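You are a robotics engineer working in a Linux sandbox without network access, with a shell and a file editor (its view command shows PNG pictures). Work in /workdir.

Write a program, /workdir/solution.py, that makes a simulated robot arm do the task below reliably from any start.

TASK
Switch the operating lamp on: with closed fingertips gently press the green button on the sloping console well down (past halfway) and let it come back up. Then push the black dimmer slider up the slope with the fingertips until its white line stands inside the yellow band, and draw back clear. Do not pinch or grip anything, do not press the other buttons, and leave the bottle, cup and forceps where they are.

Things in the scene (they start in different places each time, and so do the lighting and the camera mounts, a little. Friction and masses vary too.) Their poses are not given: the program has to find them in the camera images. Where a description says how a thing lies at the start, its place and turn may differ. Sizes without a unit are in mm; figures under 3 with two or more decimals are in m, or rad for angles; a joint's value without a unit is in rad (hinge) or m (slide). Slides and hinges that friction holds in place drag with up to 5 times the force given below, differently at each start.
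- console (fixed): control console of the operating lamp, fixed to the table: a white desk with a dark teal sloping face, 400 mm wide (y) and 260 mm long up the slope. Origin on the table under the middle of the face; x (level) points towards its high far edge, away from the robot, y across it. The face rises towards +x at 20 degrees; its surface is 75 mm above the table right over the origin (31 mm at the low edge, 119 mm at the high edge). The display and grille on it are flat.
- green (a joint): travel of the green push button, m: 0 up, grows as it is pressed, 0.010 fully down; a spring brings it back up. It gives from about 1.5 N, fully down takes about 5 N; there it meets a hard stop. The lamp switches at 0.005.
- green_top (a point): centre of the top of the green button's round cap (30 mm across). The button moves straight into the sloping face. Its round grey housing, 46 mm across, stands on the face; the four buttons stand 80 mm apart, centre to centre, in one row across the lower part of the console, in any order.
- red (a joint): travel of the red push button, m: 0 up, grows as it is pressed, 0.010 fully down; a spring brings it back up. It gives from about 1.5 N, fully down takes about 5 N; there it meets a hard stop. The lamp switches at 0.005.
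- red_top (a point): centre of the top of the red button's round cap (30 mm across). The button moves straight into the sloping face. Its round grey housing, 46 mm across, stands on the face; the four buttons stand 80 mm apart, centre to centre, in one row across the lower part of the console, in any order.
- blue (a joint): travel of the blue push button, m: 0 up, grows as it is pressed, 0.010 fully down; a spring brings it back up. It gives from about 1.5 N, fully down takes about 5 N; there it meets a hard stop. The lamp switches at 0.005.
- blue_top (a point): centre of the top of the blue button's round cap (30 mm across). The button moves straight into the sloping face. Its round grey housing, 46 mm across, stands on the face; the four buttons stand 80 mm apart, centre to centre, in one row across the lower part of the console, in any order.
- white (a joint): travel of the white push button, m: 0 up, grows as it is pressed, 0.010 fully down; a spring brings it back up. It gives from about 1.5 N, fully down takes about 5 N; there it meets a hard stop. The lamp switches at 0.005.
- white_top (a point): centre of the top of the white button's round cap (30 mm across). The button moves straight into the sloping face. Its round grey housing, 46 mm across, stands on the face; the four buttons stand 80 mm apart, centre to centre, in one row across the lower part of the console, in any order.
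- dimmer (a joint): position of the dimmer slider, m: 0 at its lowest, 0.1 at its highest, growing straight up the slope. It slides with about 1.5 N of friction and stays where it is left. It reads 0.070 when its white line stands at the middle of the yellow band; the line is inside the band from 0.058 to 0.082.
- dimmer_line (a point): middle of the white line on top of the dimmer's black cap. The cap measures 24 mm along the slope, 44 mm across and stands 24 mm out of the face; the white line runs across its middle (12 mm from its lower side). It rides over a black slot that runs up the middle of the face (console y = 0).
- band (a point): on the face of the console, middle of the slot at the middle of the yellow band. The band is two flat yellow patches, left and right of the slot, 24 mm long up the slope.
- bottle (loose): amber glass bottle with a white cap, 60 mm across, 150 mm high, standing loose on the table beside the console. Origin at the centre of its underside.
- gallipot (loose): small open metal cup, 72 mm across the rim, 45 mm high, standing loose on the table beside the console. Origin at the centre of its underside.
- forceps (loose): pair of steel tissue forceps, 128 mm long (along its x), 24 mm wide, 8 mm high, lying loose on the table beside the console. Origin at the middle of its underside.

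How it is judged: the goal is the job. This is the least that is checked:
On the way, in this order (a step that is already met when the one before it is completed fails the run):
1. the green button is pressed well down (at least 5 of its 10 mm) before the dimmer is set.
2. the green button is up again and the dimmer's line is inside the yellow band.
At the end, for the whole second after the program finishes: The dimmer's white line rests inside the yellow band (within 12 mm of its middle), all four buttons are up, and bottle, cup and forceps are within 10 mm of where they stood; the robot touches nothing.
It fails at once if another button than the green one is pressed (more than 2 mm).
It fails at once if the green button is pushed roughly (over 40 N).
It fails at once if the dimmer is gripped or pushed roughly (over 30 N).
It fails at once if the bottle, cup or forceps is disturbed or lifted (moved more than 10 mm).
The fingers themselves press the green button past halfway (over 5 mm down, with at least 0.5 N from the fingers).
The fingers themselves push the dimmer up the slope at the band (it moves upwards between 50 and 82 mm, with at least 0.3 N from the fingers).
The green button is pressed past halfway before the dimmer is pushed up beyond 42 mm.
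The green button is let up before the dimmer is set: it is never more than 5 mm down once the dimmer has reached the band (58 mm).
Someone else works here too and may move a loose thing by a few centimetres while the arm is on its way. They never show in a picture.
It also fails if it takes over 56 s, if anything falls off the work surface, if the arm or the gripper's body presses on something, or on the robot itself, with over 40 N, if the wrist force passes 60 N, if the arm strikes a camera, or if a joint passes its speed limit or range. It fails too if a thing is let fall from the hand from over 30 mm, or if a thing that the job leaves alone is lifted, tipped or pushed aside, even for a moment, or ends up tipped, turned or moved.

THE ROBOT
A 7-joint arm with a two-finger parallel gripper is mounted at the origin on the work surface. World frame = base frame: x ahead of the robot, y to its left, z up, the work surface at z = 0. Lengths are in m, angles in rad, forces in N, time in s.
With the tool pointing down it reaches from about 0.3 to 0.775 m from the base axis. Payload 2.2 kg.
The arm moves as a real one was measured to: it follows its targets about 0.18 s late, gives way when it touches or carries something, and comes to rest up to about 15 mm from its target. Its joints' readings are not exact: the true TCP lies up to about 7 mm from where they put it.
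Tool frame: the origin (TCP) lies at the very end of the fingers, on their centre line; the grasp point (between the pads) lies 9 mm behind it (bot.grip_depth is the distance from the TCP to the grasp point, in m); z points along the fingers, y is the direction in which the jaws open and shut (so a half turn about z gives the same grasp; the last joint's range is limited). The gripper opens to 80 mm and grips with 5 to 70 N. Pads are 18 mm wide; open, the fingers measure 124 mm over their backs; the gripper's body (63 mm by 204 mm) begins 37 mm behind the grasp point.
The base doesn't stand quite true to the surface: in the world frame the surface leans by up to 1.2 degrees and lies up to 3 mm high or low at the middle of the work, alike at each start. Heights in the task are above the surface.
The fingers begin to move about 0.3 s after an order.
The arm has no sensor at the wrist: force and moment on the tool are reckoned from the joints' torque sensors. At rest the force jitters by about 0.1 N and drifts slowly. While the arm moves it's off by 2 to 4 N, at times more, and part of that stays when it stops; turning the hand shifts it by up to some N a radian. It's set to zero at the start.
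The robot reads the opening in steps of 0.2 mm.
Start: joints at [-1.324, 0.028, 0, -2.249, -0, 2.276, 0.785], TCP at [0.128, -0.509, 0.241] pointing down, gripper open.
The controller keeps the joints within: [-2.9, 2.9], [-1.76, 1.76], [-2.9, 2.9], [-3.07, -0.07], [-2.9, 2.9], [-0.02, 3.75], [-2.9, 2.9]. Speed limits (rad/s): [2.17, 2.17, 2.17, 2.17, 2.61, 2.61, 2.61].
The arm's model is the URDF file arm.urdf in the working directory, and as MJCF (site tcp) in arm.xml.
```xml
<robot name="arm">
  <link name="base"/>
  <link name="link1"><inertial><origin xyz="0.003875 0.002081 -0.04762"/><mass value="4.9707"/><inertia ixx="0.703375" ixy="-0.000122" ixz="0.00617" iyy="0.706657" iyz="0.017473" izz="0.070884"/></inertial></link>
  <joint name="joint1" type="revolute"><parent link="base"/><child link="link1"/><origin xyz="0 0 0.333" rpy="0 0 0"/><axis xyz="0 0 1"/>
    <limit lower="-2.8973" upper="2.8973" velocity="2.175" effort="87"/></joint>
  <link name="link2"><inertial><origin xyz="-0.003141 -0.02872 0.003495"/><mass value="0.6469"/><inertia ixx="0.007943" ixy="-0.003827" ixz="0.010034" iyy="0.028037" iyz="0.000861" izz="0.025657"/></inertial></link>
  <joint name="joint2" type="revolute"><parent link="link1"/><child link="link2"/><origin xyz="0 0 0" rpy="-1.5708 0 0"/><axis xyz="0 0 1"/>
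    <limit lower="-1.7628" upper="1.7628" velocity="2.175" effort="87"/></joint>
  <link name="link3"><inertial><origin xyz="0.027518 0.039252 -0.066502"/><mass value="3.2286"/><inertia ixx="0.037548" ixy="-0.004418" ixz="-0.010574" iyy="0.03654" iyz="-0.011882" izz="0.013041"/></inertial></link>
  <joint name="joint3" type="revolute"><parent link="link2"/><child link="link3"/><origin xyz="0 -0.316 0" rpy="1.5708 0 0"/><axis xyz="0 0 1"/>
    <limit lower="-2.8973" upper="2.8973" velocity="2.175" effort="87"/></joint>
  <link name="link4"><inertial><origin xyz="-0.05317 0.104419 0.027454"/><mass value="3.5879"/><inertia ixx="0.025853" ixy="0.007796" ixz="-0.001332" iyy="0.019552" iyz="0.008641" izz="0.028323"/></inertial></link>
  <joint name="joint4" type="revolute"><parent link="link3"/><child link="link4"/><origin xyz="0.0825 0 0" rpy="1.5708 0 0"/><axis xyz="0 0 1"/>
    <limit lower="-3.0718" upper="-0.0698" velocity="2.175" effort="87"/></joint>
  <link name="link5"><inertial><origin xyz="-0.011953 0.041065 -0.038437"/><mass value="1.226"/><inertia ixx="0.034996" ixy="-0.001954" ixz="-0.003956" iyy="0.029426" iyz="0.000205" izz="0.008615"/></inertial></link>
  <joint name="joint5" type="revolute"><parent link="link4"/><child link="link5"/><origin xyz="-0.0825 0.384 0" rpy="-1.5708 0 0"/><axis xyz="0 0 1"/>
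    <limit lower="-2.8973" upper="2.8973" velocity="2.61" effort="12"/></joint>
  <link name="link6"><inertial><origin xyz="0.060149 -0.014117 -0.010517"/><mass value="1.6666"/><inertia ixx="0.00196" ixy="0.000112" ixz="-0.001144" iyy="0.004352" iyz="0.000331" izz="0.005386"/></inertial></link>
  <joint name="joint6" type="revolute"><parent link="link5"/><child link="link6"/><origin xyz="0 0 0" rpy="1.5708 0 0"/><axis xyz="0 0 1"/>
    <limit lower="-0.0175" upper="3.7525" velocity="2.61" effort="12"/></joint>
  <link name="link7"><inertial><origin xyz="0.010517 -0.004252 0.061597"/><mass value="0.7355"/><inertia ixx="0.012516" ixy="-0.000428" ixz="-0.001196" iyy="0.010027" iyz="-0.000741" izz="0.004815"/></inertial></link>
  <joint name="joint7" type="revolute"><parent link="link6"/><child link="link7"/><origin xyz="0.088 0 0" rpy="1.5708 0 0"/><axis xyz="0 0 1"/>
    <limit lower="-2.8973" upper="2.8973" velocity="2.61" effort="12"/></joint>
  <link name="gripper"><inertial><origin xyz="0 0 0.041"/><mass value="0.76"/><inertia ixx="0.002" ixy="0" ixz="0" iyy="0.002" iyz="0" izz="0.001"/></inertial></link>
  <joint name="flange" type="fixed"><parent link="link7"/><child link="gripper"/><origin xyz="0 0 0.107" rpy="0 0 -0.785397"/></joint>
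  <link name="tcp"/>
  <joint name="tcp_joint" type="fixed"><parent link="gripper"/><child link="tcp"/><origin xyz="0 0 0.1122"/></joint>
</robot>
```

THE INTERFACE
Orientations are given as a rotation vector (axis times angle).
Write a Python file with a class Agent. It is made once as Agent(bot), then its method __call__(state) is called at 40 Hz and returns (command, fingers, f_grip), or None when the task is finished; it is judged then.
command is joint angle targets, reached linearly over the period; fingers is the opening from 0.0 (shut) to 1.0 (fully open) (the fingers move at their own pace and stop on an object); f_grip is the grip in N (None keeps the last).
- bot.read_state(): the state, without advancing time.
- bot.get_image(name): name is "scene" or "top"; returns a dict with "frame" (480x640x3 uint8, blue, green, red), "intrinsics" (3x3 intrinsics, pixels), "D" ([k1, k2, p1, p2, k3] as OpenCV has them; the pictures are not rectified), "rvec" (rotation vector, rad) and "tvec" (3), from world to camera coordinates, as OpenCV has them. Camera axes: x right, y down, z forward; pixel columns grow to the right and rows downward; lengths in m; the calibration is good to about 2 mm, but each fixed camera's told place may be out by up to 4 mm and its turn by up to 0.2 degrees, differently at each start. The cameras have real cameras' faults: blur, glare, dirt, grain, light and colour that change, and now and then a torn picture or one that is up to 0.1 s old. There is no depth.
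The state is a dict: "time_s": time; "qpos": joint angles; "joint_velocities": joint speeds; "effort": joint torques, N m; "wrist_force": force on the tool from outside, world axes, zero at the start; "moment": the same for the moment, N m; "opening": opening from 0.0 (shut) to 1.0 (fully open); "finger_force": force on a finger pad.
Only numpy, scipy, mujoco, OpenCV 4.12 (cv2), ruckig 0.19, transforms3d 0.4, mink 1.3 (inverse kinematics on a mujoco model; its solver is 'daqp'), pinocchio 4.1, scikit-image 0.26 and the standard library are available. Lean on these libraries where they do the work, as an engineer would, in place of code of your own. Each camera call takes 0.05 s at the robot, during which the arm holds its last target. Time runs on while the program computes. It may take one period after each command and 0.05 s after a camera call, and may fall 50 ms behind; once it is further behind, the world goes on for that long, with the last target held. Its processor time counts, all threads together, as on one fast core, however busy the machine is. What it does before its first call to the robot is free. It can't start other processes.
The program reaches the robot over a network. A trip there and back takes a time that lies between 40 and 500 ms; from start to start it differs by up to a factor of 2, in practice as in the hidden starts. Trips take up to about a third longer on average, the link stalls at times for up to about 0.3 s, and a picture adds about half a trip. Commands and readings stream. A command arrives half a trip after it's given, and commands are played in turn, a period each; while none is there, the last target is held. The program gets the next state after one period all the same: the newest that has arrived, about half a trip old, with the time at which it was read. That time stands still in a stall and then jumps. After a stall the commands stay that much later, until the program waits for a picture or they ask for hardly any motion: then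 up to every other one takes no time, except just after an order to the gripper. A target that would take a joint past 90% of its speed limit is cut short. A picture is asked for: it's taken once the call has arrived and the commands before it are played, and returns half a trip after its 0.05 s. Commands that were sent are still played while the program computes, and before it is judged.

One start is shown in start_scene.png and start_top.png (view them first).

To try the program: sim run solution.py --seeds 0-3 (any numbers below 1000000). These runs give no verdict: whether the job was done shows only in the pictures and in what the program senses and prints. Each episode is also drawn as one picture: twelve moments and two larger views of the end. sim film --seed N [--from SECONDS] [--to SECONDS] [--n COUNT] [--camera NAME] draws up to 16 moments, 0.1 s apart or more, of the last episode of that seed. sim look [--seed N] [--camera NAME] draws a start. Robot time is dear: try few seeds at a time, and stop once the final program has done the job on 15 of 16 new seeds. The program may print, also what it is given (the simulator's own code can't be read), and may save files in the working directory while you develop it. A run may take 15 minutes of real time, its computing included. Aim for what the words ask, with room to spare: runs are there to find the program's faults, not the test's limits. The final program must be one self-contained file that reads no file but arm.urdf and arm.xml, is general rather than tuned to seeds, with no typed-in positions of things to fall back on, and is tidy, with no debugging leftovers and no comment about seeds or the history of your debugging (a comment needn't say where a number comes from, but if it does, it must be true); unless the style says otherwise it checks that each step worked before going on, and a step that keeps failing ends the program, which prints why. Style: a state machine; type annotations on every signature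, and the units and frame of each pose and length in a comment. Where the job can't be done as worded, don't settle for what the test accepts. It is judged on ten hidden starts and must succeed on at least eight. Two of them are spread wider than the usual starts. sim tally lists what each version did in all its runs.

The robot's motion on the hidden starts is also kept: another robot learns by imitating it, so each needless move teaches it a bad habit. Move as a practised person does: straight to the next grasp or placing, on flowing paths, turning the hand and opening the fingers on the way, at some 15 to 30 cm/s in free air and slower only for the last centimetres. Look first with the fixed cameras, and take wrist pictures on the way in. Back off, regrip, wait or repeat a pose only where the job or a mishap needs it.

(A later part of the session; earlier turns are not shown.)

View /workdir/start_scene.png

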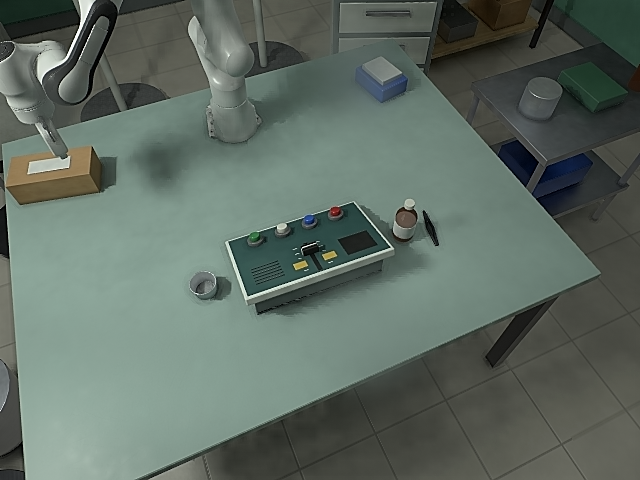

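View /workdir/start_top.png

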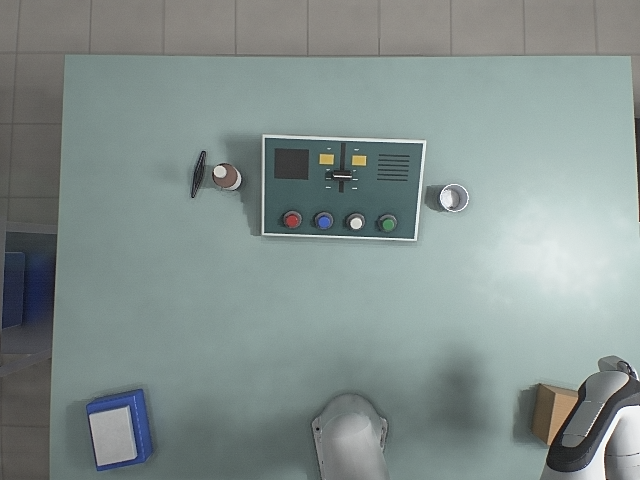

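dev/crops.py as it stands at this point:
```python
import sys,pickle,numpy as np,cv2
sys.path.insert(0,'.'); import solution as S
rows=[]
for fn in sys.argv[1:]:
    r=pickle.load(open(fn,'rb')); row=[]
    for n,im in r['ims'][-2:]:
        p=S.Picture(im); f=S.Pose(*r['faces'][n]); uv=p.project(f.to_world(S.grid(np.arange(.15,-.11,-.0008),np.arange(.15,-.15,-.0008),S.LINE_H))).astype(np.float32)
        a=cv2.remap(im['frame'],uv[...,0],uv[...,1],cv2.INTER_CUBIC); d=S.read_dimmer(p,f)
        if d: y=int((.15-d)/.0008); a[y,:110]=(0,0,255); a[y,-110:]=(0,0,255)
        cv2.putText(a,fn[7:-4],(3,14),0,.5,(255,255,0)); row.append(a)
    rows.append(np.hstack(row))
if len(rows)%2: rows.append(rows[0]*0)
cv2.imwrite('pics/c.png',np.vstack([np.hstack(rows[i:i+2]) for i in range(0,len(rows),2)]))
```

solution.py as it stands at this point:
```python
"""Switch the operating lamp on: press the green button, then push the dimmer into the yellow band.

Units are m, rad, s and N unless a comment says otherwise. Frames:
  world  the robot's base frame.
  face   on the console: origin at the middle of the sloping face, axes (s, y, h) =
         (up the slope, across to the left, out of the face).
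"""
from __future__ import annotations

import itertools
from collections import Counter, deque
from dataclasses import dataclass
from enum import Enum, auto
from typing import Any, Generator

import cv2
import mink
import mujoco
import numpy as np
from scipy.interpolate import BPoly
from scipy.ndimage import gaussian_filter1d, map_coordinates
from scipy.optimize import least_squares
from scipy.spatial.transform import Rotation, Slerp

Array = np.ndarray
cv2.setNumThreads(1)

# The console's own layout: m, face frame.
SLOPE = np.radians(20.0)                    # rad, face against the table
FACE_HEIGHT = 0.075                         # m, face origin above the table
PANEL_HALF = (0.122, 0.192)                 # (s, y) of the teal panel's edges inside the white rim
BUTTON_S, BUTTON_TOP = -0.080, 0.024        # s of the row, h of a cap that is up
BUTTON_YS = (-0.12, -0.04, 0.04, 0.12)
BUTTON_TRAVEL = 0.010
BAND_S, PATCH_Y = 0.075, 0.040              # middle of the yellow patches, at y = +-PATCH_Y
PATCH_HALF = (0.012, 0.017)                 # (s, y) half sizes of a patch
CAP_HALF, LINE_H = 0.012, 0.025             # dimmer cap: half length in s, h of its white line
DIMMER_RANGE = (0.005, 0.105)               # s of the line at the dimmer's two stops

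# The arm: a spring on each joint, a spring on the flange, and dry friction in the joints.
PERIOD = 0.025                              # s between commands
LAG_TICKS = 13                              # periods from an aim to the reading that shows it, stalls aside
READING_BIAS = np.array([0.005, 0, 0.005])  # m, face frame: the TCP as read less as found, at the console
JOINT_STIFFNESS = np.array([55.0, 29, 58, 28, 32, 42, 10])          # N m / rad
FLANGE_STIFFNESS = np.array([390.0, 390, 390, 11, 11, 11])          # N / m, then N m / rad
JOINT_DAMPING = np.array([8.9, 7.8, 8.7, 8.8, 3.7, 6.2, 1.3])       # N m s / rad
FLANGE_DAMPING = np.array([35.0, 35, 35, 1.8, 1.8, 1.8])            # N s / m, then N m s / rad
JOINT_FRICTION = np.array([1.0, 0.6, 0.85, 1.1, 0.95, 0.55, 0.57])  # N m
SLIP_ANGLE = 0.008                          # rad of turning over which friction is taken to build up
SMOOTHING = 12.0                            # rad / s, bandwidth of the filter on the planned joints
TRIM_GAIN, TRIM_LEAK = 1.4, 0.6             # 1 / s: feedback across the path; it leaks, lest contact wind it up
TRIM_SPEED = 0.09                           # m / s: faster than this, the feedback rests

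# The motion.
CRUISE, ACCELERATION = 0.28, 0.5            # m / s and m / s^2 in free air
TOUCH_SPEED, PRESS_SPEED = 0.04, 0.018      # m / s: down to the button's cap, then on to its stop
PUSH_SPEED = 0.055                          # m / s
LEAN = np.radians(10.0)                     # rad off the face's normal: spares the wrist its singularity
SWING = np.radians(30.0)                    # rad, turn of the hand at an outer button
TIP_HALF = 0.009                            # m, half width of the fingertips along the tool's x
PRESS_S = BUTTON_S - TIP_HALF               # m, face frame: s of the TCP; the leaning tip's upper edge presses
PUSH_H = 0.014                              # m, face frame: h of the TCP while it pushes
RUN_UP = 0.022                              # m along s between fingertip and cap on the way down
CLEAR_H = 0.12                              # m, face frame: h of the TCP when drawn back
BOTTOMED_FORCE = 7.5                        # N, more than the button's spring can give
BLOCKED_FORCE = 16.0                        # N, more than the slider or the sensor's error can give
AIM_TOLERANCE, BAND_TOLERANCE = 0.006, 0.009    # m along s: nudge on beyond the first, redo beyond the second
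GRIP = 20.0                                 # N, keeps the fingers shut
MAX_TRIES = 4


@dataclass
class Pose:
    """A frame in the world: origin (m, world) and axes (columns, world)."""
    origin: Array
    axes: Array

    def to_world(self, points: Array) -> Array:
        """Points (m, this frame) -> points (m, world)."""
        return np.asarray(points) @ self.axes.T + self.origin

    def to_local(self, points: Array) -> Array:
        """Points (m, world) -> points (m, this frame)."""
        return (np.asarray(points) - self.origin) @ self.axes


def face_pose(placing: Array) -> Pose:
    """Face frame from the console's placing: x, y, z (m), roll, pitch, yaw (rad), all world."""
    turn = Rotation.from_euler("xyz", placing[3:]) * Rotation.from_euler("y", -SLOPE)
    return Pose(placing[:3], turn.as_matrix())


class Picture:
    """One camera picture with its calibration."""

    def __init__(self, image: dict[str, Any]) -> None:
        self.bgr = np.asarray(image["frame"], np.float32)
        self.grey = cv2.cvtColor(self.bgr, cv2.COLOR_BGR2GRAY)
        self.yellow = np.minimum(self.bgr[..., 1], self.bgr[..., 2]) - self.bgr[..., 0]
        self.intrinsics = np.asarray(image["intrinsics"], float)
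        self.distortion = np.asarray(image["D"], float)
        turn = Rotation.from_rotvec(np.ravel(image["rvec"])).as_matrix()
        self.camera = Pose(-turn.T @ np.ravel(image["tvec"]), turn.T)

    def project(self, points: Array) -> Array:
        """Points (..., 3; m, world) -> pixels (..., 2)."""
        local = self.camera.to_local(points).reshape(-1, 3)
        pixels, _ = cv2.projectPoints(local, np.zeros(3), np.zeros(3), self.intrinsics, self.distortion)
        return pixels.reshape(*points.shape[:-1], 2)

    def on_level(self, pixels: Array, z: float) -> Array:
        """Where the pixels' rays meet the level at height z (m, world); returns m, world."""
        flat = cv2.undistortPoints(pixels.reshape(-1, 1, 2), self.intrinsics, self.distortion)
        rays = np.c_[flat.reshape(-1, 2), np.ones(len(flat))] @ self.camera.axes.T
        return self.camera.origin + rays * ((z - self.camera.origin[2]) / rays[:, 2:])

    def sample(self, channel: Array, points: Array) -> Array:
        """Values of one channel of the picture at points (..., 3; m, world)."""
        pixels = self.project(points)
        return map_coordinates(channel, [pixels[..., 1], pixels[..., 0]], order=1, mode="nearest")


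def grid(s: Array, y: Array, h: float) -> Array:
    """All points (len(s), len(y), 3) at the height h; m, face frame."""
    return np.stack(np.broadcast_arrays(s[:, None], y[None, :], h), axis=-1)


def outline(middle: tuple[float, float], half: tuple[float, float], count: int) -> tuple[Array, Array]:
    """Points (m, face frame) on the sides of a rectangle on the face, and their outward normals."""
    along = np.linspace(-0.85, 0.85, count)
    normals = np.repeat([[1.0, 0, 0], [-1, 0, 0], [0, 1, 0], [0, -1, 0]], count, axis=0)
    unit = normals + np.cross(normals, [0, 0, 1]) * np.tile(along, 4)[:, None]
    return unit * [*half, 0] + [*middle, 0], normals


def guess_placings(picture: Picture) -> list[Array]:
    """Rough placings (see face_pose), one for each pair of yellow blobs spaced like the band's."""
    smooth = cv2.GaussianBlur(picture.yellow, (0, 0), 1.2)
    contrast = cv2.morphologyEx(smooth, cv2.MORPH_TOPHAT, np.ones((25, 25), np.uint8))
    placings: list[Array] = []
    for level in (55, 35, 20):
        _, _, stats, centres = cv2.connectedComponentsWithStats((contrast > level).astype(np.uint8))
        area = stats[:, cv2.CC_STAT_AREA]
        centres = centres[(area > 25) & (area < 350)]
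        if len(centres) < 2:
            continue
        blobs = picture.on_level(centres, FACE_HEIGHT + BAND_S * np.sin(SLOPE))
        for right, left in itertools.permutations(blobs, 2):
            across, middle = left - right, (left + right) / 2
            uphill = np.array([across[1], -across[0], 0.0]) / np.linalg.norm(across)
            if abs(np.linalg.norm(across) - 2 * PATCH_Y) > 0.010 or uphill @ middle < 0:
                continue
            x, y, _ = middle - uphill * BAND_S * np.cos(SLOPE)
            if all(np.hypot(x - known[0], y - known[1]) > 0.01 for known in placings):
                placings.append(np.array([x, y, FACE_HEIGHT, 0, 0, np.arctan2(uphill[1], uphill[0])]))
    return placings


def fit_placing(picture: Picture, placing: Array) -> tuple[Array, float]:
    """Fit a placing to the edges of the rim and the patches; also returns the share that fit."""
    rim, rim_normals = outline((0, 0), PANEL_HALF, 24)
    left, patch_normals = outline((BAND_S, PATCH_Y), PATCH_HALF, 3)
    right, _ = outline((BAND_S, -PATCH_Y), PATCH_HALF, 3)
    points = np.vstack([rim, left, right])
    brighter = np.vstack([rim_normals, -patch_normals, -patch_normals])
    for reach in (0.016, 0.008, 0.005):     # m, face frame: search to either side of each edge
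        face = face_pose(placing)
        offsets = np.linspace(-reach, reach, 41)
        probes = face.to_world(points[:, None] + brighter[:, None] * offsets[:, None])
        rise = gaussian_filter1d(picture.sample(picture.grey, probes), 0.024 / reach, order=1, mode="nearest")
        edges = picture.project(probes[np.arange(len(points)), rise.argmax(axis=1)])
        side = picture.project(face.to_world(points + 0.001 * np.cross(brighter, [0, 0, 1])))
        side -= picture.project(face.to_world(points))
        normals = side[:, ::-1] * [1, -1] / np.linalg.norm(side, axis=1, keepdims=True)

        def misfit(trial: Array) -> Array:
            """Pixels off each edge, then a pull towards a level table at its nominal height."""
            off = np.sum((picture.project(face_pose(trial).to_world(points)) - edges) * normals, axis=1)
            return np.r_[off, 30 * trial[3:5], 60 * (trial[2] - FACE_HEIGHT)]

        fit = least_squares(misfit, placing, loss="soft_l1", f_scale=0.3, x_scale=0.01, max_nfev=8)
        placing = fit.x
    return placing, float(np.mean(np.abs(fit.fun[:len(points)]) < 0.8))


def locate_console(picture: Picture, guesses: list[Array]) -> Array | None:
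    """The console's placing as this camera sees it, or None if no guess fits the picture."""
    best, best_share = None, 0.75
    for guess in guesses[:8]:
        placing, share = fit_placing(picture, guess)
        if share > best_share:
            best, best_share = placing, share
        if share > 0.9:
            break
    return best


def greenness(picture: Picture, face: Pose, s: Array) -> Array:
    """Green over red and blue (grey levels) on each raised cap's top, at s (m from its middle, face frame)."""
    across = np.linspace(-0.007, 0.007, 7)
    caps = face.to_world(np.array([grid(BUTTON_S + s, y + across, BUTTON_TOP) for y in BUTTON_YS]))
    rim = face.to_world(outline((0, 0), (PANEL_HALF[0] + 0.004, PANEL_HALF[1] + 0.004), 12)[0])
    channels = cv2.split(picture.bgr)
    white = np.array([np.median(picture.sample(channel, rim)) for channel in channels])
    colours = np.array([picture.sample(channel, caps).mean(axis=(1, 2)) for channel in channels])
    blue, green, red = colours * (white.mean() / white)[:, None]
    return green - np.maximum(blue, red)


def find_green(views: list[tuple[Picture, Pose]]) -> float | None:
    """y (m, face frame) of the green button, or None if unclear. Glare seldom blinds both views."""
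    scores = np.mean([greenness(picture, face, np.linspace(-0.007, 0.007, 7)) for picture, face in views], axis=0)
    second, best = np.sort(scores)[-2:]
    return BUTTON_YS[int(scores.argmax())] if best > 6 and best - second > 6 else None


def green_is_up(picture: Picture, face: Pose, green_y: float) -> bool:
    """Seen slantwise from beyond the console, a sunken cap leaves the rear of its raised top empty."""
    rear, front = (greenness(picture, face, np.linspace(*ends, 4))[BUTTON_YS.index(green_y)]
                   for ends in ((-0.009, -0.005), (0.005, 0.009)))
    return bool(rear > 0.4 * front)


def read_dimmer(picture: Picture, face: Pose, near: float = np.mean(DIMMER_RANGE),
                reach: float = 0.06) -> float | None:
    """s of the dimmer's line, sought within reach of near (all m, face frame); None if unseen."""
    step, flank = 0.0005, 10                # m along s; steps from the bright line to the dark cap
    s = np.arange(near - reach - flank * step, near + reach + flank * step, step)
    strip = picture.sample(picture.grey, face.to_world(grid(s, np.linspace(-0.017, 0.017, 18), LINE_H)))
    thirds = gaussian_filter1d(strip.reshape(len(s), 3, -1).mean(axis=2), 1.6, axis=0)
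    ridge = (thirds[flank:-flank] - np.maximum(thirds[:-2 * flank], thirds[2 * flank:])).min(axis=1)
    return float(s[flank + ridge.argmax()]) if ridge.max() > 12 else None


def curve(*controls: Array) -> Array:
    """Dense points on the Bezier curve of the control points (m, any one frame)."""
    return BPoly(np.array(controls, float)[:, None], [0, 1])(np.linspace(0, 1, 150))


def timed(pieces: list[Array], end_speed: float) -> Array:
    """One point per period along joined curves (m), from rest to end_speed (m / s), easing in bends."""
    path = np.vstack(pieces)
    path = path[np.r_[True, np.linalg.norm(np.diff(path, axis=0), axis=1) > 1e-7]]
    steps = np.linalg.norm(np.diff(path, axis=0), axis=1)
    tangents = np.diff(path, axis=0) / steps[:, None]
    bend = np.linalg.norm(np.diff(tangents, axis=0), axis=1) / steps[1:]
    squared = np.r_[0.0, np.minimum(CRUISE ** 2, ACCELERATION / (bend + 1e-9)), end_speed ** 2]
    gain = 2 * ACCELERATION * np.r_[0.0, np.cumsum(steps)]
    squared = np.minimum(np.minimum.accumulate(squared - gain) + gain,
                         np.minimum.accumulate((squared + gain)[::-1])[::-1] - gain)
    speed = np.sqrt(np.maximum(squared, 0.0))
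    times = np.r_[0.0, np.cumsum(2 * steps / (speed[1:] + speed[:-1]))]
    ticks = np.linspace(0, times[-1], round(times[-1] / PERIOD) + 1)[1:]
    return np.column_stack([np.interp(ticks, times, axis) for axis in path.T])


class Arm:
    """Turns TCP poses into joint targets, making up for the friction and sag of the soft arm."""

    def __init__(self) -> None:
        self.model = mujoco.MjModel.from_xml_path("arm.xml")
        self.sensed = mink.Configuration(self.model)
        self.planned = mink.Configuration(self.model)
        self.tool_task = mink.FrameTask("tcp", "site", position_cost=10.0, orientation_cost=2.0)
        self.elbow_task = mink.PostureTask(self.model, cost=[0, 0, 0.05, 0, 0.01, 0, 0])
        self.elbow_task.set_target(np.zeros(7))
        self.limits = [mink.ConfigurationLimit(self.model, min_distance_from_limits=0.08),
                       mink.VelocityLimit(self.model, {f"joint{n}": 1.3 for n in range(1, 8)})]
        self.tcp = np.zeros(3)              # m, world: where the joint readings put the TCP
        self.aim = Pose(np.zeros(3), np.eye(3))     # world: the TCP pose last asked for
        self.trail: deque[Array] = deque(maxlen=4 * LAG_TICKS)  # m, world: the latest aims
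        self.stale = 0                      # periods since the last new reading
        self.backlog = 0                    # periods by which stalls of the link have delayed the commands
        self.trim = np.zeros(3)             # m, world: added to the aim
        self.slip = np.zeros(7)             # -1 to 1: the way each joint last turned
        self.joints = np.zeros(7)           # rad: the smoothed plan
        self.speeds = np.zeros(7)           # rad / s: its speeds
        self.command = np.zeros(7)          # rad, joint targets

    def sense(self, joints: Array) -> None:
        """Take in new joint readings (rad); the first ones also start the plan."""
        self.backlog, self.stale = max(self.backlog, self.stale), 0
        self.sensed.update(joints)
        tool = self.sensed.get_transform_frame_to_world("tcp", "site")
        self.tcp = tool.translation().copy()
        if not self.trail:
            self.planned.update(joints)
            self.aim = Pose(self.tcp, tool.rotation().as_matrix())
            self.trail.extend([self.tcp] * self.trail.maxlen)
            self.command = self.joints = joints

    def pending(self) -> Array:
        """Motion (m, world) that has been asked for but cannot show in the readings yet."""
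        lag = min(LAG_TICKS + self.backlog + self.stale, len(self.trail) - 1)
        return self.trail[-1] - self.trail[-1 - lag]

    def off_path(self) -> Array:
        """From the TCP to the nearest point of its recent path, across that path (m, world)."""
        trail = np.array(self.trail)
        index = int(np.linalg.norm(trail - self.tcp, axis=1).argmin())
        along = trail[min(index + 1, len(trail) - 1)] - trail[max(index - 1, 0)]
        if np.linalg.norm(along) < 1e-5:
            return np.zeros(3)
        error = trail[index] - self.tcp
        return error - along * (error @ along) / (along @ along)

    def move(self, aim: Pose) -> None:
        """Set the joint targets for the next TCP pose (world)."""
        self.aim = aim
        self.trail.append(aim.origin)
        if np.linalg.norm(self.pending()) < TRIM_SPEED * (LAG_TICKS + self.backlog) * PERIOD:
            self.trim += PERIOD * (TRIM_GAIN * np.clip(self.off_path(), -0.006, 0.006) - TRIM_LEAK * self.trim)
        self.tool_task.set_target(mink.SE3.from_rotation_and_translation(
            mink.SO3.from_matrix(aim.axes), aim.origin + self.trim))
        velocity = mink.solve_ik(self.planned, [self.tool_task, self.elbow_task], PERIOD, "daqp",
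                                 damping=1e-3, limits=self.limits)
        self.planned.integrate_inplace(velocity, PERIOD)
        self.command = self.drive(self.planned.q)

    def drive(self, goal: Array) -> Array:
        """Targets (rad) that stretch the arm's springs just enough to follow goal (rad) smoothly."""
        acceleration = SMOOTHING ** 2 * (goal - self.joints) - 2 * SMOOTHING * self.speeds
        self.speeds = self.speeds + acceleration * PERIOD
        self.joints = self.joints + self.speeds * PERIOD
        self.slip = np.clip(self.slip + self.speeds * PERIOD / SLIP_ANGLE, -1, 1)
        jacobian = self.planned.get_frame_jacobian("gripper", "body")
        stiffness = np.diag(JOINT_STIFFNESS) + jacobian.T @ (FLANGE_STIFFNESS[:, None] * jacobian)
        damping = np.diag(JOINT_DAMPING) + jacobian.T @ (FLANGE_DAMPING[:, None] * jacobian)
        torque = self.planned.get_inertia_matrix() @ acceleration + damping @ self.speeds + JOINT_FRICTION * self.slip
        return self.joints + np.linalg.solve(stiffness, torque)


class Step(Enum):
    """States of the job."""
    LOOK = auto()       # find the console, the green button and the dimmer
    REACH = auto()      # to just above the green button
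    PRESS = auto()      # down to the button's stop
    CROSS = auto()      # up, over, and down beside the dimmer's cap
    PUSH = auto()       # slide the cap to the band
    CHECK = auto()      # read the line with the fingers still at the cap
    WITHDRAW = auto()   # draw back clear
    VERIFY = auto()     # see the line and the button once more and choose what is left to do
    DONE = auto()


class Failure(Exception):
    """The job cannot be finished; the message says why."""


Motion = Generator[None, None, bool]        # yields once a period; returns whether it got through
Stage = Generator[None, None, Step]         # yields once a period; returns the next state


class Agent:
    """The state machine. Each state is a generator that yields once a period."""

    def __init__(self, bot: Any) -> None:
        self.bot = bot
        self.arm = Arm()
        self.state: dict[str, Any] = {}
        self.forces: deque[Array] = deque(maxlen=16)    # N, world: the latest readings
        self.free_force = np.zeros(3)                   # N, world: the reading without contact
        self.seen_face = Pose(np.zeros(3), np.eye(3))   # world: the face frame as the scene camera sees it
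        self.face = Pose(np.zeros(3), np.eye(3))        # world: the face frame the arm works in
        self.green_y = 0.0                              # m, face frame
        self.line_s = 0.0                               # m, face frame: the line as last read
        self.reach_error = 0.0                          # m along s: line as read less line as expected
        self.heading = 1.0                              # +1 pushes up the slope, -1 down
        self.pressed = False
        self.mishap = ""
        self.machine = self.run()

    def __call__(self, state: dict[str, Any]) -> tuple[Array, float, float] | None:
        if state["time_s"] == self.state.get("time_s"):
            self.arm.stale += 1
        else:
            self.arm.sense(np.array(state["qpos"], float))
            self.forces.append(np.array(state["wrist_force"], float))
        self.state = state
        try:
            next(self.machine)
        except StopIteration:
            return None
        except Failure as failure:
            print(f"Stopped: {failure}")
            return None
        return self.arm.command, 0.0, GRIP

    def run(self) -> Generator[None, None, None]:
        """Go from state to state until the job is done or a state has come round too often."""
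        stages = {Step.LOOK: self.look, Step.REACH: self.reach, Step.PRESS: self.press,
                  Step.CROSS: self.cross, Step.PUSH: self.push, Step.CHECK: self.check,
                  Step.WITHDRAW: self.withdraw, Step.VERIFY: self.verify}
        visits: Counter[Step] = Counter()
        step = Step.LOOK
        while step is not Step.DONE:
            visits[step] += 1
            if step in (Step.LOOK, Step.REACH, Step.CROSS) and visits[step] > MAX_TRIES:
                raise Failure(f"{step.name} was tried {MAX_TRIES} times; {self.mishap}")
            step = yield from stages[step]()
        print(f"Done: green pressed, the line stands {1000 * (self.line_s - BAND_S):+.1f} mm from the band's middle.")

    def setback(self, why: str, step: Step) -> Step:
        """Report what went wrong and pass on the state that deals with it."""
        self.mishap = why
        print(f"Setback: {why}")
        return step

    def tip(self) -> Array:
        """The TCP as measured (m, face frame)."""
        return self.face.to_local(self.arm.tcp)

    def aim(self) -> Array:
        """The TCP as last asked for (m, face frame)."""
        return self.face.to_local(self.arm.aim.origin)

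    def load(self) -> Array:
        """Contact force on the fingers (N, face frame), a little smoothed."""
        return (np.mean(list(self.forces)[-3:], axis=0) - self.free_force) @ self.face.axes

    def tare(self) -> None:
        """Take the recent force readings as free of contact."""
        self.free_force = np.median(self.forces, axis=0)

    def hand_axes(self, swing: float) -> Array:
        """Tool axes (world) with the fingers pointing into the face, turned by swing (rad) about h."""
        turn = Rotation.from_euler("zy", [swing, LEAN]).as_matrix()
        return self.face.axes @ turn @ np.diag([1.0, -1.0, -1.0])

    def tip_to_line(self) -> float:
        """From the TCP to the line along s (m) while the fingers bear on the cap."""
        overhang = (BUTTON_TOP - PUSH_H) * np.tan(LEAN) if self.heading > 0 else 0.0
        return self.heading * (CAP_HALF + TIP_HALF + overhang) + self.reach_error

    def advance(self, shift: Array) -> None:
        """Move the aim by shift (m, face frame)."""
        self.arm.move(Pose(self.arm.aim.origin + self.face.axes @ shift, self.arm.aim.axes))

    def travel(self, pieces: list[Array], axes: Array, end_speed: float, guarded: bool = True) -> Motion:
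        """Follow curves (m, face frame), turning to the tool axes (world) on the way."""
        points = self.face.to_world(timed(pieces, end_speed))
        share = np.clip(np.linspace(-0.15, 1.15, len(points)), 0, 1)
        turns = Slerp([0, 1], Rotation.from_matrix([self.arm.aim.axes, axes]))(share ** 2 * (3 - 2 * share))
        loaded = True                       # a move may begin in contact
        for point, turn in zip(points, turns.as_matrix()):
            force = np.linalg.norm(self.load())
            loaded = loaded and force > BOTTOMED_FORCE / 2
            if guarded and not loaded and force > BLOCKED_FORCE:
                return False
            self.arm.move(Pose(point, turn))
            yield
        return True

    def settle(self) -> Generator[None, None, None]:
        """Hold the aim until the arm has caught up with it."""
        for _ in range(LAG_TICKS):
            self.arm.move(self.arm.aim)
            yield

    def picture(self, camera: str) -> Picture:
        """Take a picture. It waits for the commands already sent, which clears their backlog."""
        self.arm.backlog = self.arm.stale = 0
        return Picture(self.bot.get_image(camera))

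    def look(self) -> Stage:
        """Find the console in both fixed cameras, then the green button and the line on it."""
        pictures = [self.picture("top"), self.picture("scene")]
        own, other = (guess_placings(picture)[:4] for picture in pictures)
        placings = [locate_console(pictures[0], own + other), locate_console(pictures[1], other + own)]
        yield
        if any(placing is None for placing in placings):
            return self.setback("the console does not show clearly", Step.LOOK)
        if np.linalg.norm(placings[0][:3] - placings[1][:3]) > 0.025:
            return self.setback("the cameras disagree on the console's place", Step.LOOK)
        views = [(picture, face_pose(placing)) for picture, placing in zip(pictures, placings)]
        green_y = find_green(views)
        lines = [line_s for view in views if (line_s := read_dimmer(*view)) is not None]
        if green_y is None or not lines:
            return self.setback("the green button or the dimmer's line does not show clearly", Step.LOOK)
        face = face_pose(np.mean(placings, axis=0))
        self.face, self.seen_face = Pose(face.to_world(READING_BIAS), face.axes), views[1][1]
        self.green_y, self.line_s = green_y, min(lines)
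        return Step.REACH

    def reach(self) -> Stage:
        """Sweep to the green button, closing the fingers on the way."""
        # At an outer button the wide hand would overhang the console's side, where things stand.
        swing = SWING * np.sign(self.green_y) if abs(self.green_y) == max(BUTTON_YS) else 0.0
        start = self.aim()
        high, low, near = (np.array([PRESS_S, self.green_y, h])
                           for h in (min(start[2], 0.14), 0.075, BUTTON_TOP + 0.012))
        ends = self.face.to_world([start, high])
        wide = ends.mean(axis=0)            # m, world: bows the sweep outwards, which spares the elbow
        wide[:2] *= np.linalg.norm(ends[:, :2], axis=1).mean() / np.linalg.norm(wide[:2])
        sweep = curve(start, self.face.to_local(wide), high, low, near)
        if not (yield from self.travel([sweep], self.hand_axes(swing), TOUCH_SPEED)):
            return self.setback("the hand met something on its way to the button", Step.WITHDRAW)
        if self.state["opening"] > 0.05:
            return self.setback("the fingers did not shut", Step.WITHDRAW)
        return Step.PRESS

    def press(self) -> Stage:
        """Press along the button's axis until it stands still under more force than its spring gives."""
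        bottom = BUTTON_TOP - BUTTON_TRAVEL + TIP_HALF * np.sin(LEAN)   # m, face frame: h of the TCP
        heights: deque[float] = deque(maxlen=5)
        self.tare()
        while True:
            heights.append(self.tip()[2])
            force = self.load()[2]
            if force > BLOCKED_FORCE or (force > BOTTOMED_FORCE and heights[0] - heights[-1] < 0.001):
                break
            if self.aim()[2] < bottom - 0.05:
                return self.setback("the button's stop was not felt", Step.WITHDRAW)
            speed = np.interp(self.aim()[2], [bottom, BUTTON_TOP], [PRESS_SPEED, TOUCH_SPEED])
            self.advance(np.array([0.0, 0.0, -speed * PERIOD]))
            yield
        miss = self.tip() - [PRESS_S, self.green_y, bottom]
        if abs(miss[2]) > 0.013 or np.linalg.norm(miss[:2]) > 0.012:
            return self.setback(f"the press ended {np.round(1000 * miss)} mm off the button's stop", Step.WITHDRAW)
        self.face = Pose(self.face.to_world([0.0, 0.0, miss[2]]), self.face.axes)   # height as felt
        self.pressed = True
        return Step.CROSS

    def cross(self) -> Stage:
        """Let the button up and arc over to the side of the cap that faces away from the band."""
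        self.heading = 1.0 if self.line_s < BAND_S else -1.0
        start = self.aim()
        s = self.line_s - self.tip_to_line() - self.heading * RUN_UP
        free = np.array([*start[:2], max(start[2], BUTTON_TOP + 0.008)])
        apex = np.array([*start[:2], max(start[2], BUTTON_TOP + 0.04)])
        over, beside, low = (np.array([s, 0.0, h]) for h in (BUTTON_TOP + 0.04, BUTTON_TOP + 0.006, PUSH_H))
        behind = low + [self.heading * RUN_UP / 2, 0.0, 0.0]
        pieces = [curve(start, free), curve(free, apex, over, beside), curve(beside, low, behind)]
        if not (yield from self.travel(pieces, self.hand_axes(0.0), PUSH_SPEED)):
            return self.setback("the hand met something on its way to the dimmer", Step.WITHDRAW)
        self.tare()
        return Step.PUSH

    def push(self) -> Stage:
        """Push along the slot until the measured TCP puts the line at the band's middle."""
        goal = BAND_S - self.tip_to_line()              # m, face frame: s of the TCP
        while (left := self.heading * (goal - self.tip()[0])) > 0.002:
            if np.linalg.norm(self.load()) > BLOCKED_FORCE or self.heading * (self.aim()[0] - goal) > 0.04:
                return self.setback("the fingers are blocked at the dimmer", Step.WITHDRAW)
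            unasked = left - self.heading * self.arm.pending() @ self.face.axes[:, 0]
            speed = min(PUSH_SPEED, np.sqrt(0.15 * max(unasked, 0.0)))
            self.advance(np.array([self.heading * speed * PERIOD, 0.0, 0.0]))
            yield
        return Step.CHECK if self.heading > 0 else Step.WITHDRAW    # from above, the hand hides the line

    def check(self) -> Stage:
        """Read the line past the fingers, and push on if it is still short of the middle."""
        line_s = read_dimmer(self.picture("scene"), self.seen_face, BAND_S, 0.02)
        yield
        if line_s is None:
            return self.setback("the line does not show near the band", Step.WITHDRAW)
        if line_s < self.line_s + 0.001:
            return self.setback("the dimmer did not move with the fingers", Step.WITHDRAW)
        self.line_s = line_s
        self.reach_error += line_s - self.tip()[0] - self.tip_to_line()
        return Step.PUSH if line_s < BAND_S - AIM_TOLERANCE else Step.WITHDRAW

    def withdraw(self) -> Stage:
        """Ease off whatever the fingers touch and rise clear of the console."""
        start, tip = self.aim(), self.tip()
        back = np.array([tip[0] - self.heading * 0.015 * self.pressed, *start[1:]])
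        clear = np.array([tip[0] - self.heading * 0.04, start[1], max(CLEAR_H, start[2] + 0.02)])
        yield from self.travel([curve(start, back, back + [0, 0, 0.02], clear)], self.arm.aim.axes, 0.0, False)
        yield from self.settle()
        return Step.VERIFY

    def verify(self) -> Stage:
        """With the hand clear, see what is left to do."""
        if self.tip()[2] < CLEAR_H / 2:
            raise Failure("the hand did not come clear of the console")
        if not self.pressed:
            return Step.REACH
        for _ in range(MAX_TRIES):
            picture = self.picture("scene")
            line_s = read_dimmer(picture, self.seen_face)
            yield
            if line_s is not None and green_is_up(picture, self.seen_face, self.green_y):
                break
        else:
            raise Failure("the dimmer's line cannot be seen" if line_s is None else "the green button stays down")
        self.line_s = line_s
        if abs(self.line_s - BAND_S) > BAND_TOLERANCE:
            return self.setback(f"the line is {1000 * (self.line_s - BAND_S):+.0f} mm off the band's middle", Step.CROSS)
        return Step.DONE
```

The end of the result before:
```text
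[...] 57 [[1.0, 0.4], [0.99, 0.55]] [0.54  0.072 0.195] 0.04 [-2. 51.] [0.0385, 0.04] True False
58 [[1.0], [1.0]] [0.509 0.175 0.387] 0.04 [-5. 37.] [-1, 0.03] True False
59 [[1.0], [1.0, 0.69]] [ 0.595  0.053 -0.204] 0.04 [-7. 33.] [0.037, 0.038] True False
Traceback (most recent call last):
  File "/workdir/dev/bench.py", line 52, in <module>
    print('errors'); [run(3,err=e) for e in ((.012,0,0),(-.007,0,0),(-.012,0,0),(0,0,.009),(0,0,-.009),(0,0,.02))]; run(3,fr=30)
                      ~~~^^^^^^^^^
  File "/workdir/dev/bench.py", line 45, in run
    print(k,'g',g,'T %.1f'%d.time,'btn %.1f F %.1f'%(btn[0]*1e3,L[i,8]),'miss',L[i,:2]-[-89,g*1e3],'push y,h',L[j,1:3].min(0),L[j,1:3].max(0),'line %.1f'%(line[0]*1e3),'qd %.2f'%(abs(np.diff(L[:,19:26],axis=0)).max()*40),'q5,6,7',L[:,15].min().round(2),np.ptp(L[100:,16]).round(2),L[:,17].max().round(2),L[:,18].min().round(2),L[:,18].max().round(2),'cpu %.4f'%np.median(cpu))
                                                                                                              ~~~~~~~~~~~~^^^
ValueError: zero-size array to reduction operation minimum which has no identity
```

```bash
cd /workdir; python - <<'E'
s=open('solution.py').read()
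def rep(a,b):
    global s
    assert s.count(a)==1,a
    s=s.replace(a,b)
rep('None, 0.75','None, 0.8')
rep('for guess in guesses[:8]:','for guess in guesses:')
rep('''        loaded = True                       # a move may begin in contact
''','''        start = self.arm.tcp                # m, world; a move may begin in contact
''')
rep('''            force = np.linalg.norm(self.load())
            loaded = loaded and force > BOTTOMED_FORCE / 2
            if guarded and not loaded and force > BLOCKED_FORCE:
''','''            under_way = np.linalg.norm(self.arm.tcp - start) > 0.015
            if guarded and under_way and np.linalg.norm(self.load()) > BLOCKED_FORCE:
''')
rep('''        yield from self.settle()
''','''        yield from self.settle()
        self.tare()
''')
rep('''DIMMER_RANGE = (0.005, 0.105)               # s of the line at the dimmer's two stops''','''SLOT_S, SLOT_HALF = 0.055, 0.050            # s of the middle of the line's travel, and half that travel''')
rep('''near: float = np.mean(DIMMER_RANGE),
                reach: float = 0.06)''','''near: float = SLOT_S, reach: float = SLOT_HALF + 0.01)''')
open('solution.py','w').write(s)
E
cat solution.py dev/wrap.py > dev/logged.py; rm data/r_*; for s in 16 18 55 58; do sim run dev/logged.py --seeds $s | grep -v -e withdraw -e 'cross t'; done; python dev/crops.py data/r_*
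```

View /workdir/pics/c.png

```text
seed 16: ran (11.51 s)
  peaks (forces smoothed over 0.04 s; joint_speed as a share of its limit): {'wrist_N': 12.04, 'joint_speed': 0.3}
  printed:
    look t 0.30 tip [-441.  -328.8  336.5] bl 0 load [ 0.1 -0.1 -0. ] line 19.5 err 0.0 g 0.12 [ 0.628 -0.135  0.08 ]
    reach t 3.20 tip [-89.5 106.4  72.3] bl 2 load [1.7 1.2 0.9] line 19.5 err 0.0
      hmiss 2.3
    press t 4.33 tip [-88.3 121.2  15.6] bl 2 load [-2.3  0.2 10.1] line 19.5 err 0.0
    push t 8.12 tip [50.8 -2.8 15.4] bl 6 load [-4.8 -3.9  1.7] line 19.5 err 0.0
    check t 8.42 tip [51.7 -2.7 15.4] bl 0 load [-5.1 -3.8  1.7] line 74.0 err -0.5
    verify t 10.12 tip [ 11.6   2.3 115.1] bl 0 load [0.8 0.3 0.4] line 74.0 err -0.5
    Done: green pressed, the line stands -1.0 mm from the band's middle.
    data/r_95541.pkl
seed 16 drawn, picture: /workdir/pics/film_18_16.png
1 run
seed 18: ran (11.79 s)
  peaks (forces smoothed over 0.04 s; joint_speed as a share of its limit): {'wrist_N': 14.22, 'joint_speed': 0.33}
  printed:
    look t 0.39 tip [-373.9 -592.1  313.4] bl 0 load [-0.1 -0.   0. ] line 33.0 err 0.0 g 0.04 [0.563 0.101 0.08 ]
    reach t 3.69 tip [-89.7  -6.4  95.3] bl 9 load [ 0.3 -3.4  1.6] line 33.0 err 0.0
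      hmiss 4.0
    press t 4.88 tip [-88.1  39.9  15.6] bl 9 load [-2.  -0.4  8.8] line 33.0 err 0.0
    push t 8.32 tip [50.4  0.1 14.7] bl 9 load [-5.   0.7  3.3] line 33.0 err 0.0
    check t 8.72 tip [52.1  0.1 14.7] bl 0 load [-4.8  0.5  3.2] line 76.0 err 1.1
    verify t 10.38 tip [ 12.    1.2 115.3] bl 0 load [ 0.1  0.1 -0.2] line 76.5 err 1.1
    Done: green pressed, the line stands +1.5 mm from the band's middle.
    data/r_74630.pkl
seed 18 drawn, picture: /workdir/pics/film_19_18.png
1 run
seed 55: ran (12.77 s)
  peaks (forces smoothed over 0.04 s; joint_speed as a share of its limit): {'wrist_N': 10.22, 'joint_speed': 0.29}
  printed:
    look t 0.26 tip [-114.7 -790.7  215. ] bl 0 load [0.1 0.  0. ] line 7.5 err 0.0 g 0.12 [0.649 0.114 0.083]
    reach t 4.28 tip [-81.8 114.4  58.3] bl 0 load [-0.7  1.8  1.1] line 7.5 err 0.0
      hmiss 1.2
    press t 5.52 tip [-89.2 120.4  15.6] bl 0 load [-3.2 -3.5 11.5] line 7.5 err 0.0
    push t 9.38 tip [50.3 -1.9 13.9] bl 8 load [-6.2 -2.2  1.5] line 7.5 err 0.0
    check t 9.72 tip [51.  -1.9 13.9] bl 0 load [-6.1 -2.2  1.8] line 69.5 err -4.3
    verify t 11.40 tip [ 11.6   2.4 116.3] bl 0 load [ 0.4 -0.6 -0.1] line 69.5 err -4.3
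    Done: green pressed, the line stands -5.5 mm from the band's middle.
    data/r_69084.pkl
seed 55 drawn, picture: /workdir/pics/film_20_55.png
1 run
seed 58: ran (11.64 s)
  peaks (forces smoothed over 0.04 s; joint_speed as a share of its limit): {'wrist_N': 13.08, 'joint_speed': 0.35}
  printed:
    look t 0.32 tip [-550. -495.  373.] bl 0 load [-0.  0. -0.] line 30.0 err 0.0 g 0.04 [0.521 0.203 0.085]
    reach t 3.74 tip [-91.   20.8  70.8] bl 5 load [3.  4.1 1.3] line 30.0 err 0.0
      hmiss -1.2
    press t 5.07 tip [-89.3  42.1  15.6] bl 5 load [-2.2  1.5 11.3] line 30.0 err 0.0
    push t 8.35 tip [50.3 -2.8 14. ] bl 5 load [-2.9 -0.8 -0.9] line 30.0 err 0.0
    check t 8.70 tip [51.7 -2.7 14. ] bl 0 load [-3.  -1.  -1.1] line 74.5 err -0.0
    verify t 10.28 tip [ 12.    3.3 115.7] bl 0 load [ 0.5  0.2 -0.1] line 75.5 err -0.0
    Done: green pressed, the line stands +0.5 mm from the band's middle.
    data/r_82485.pkl
seed 58 drawn, picture: /workdir/pics/film_21_58.png
1 run
```

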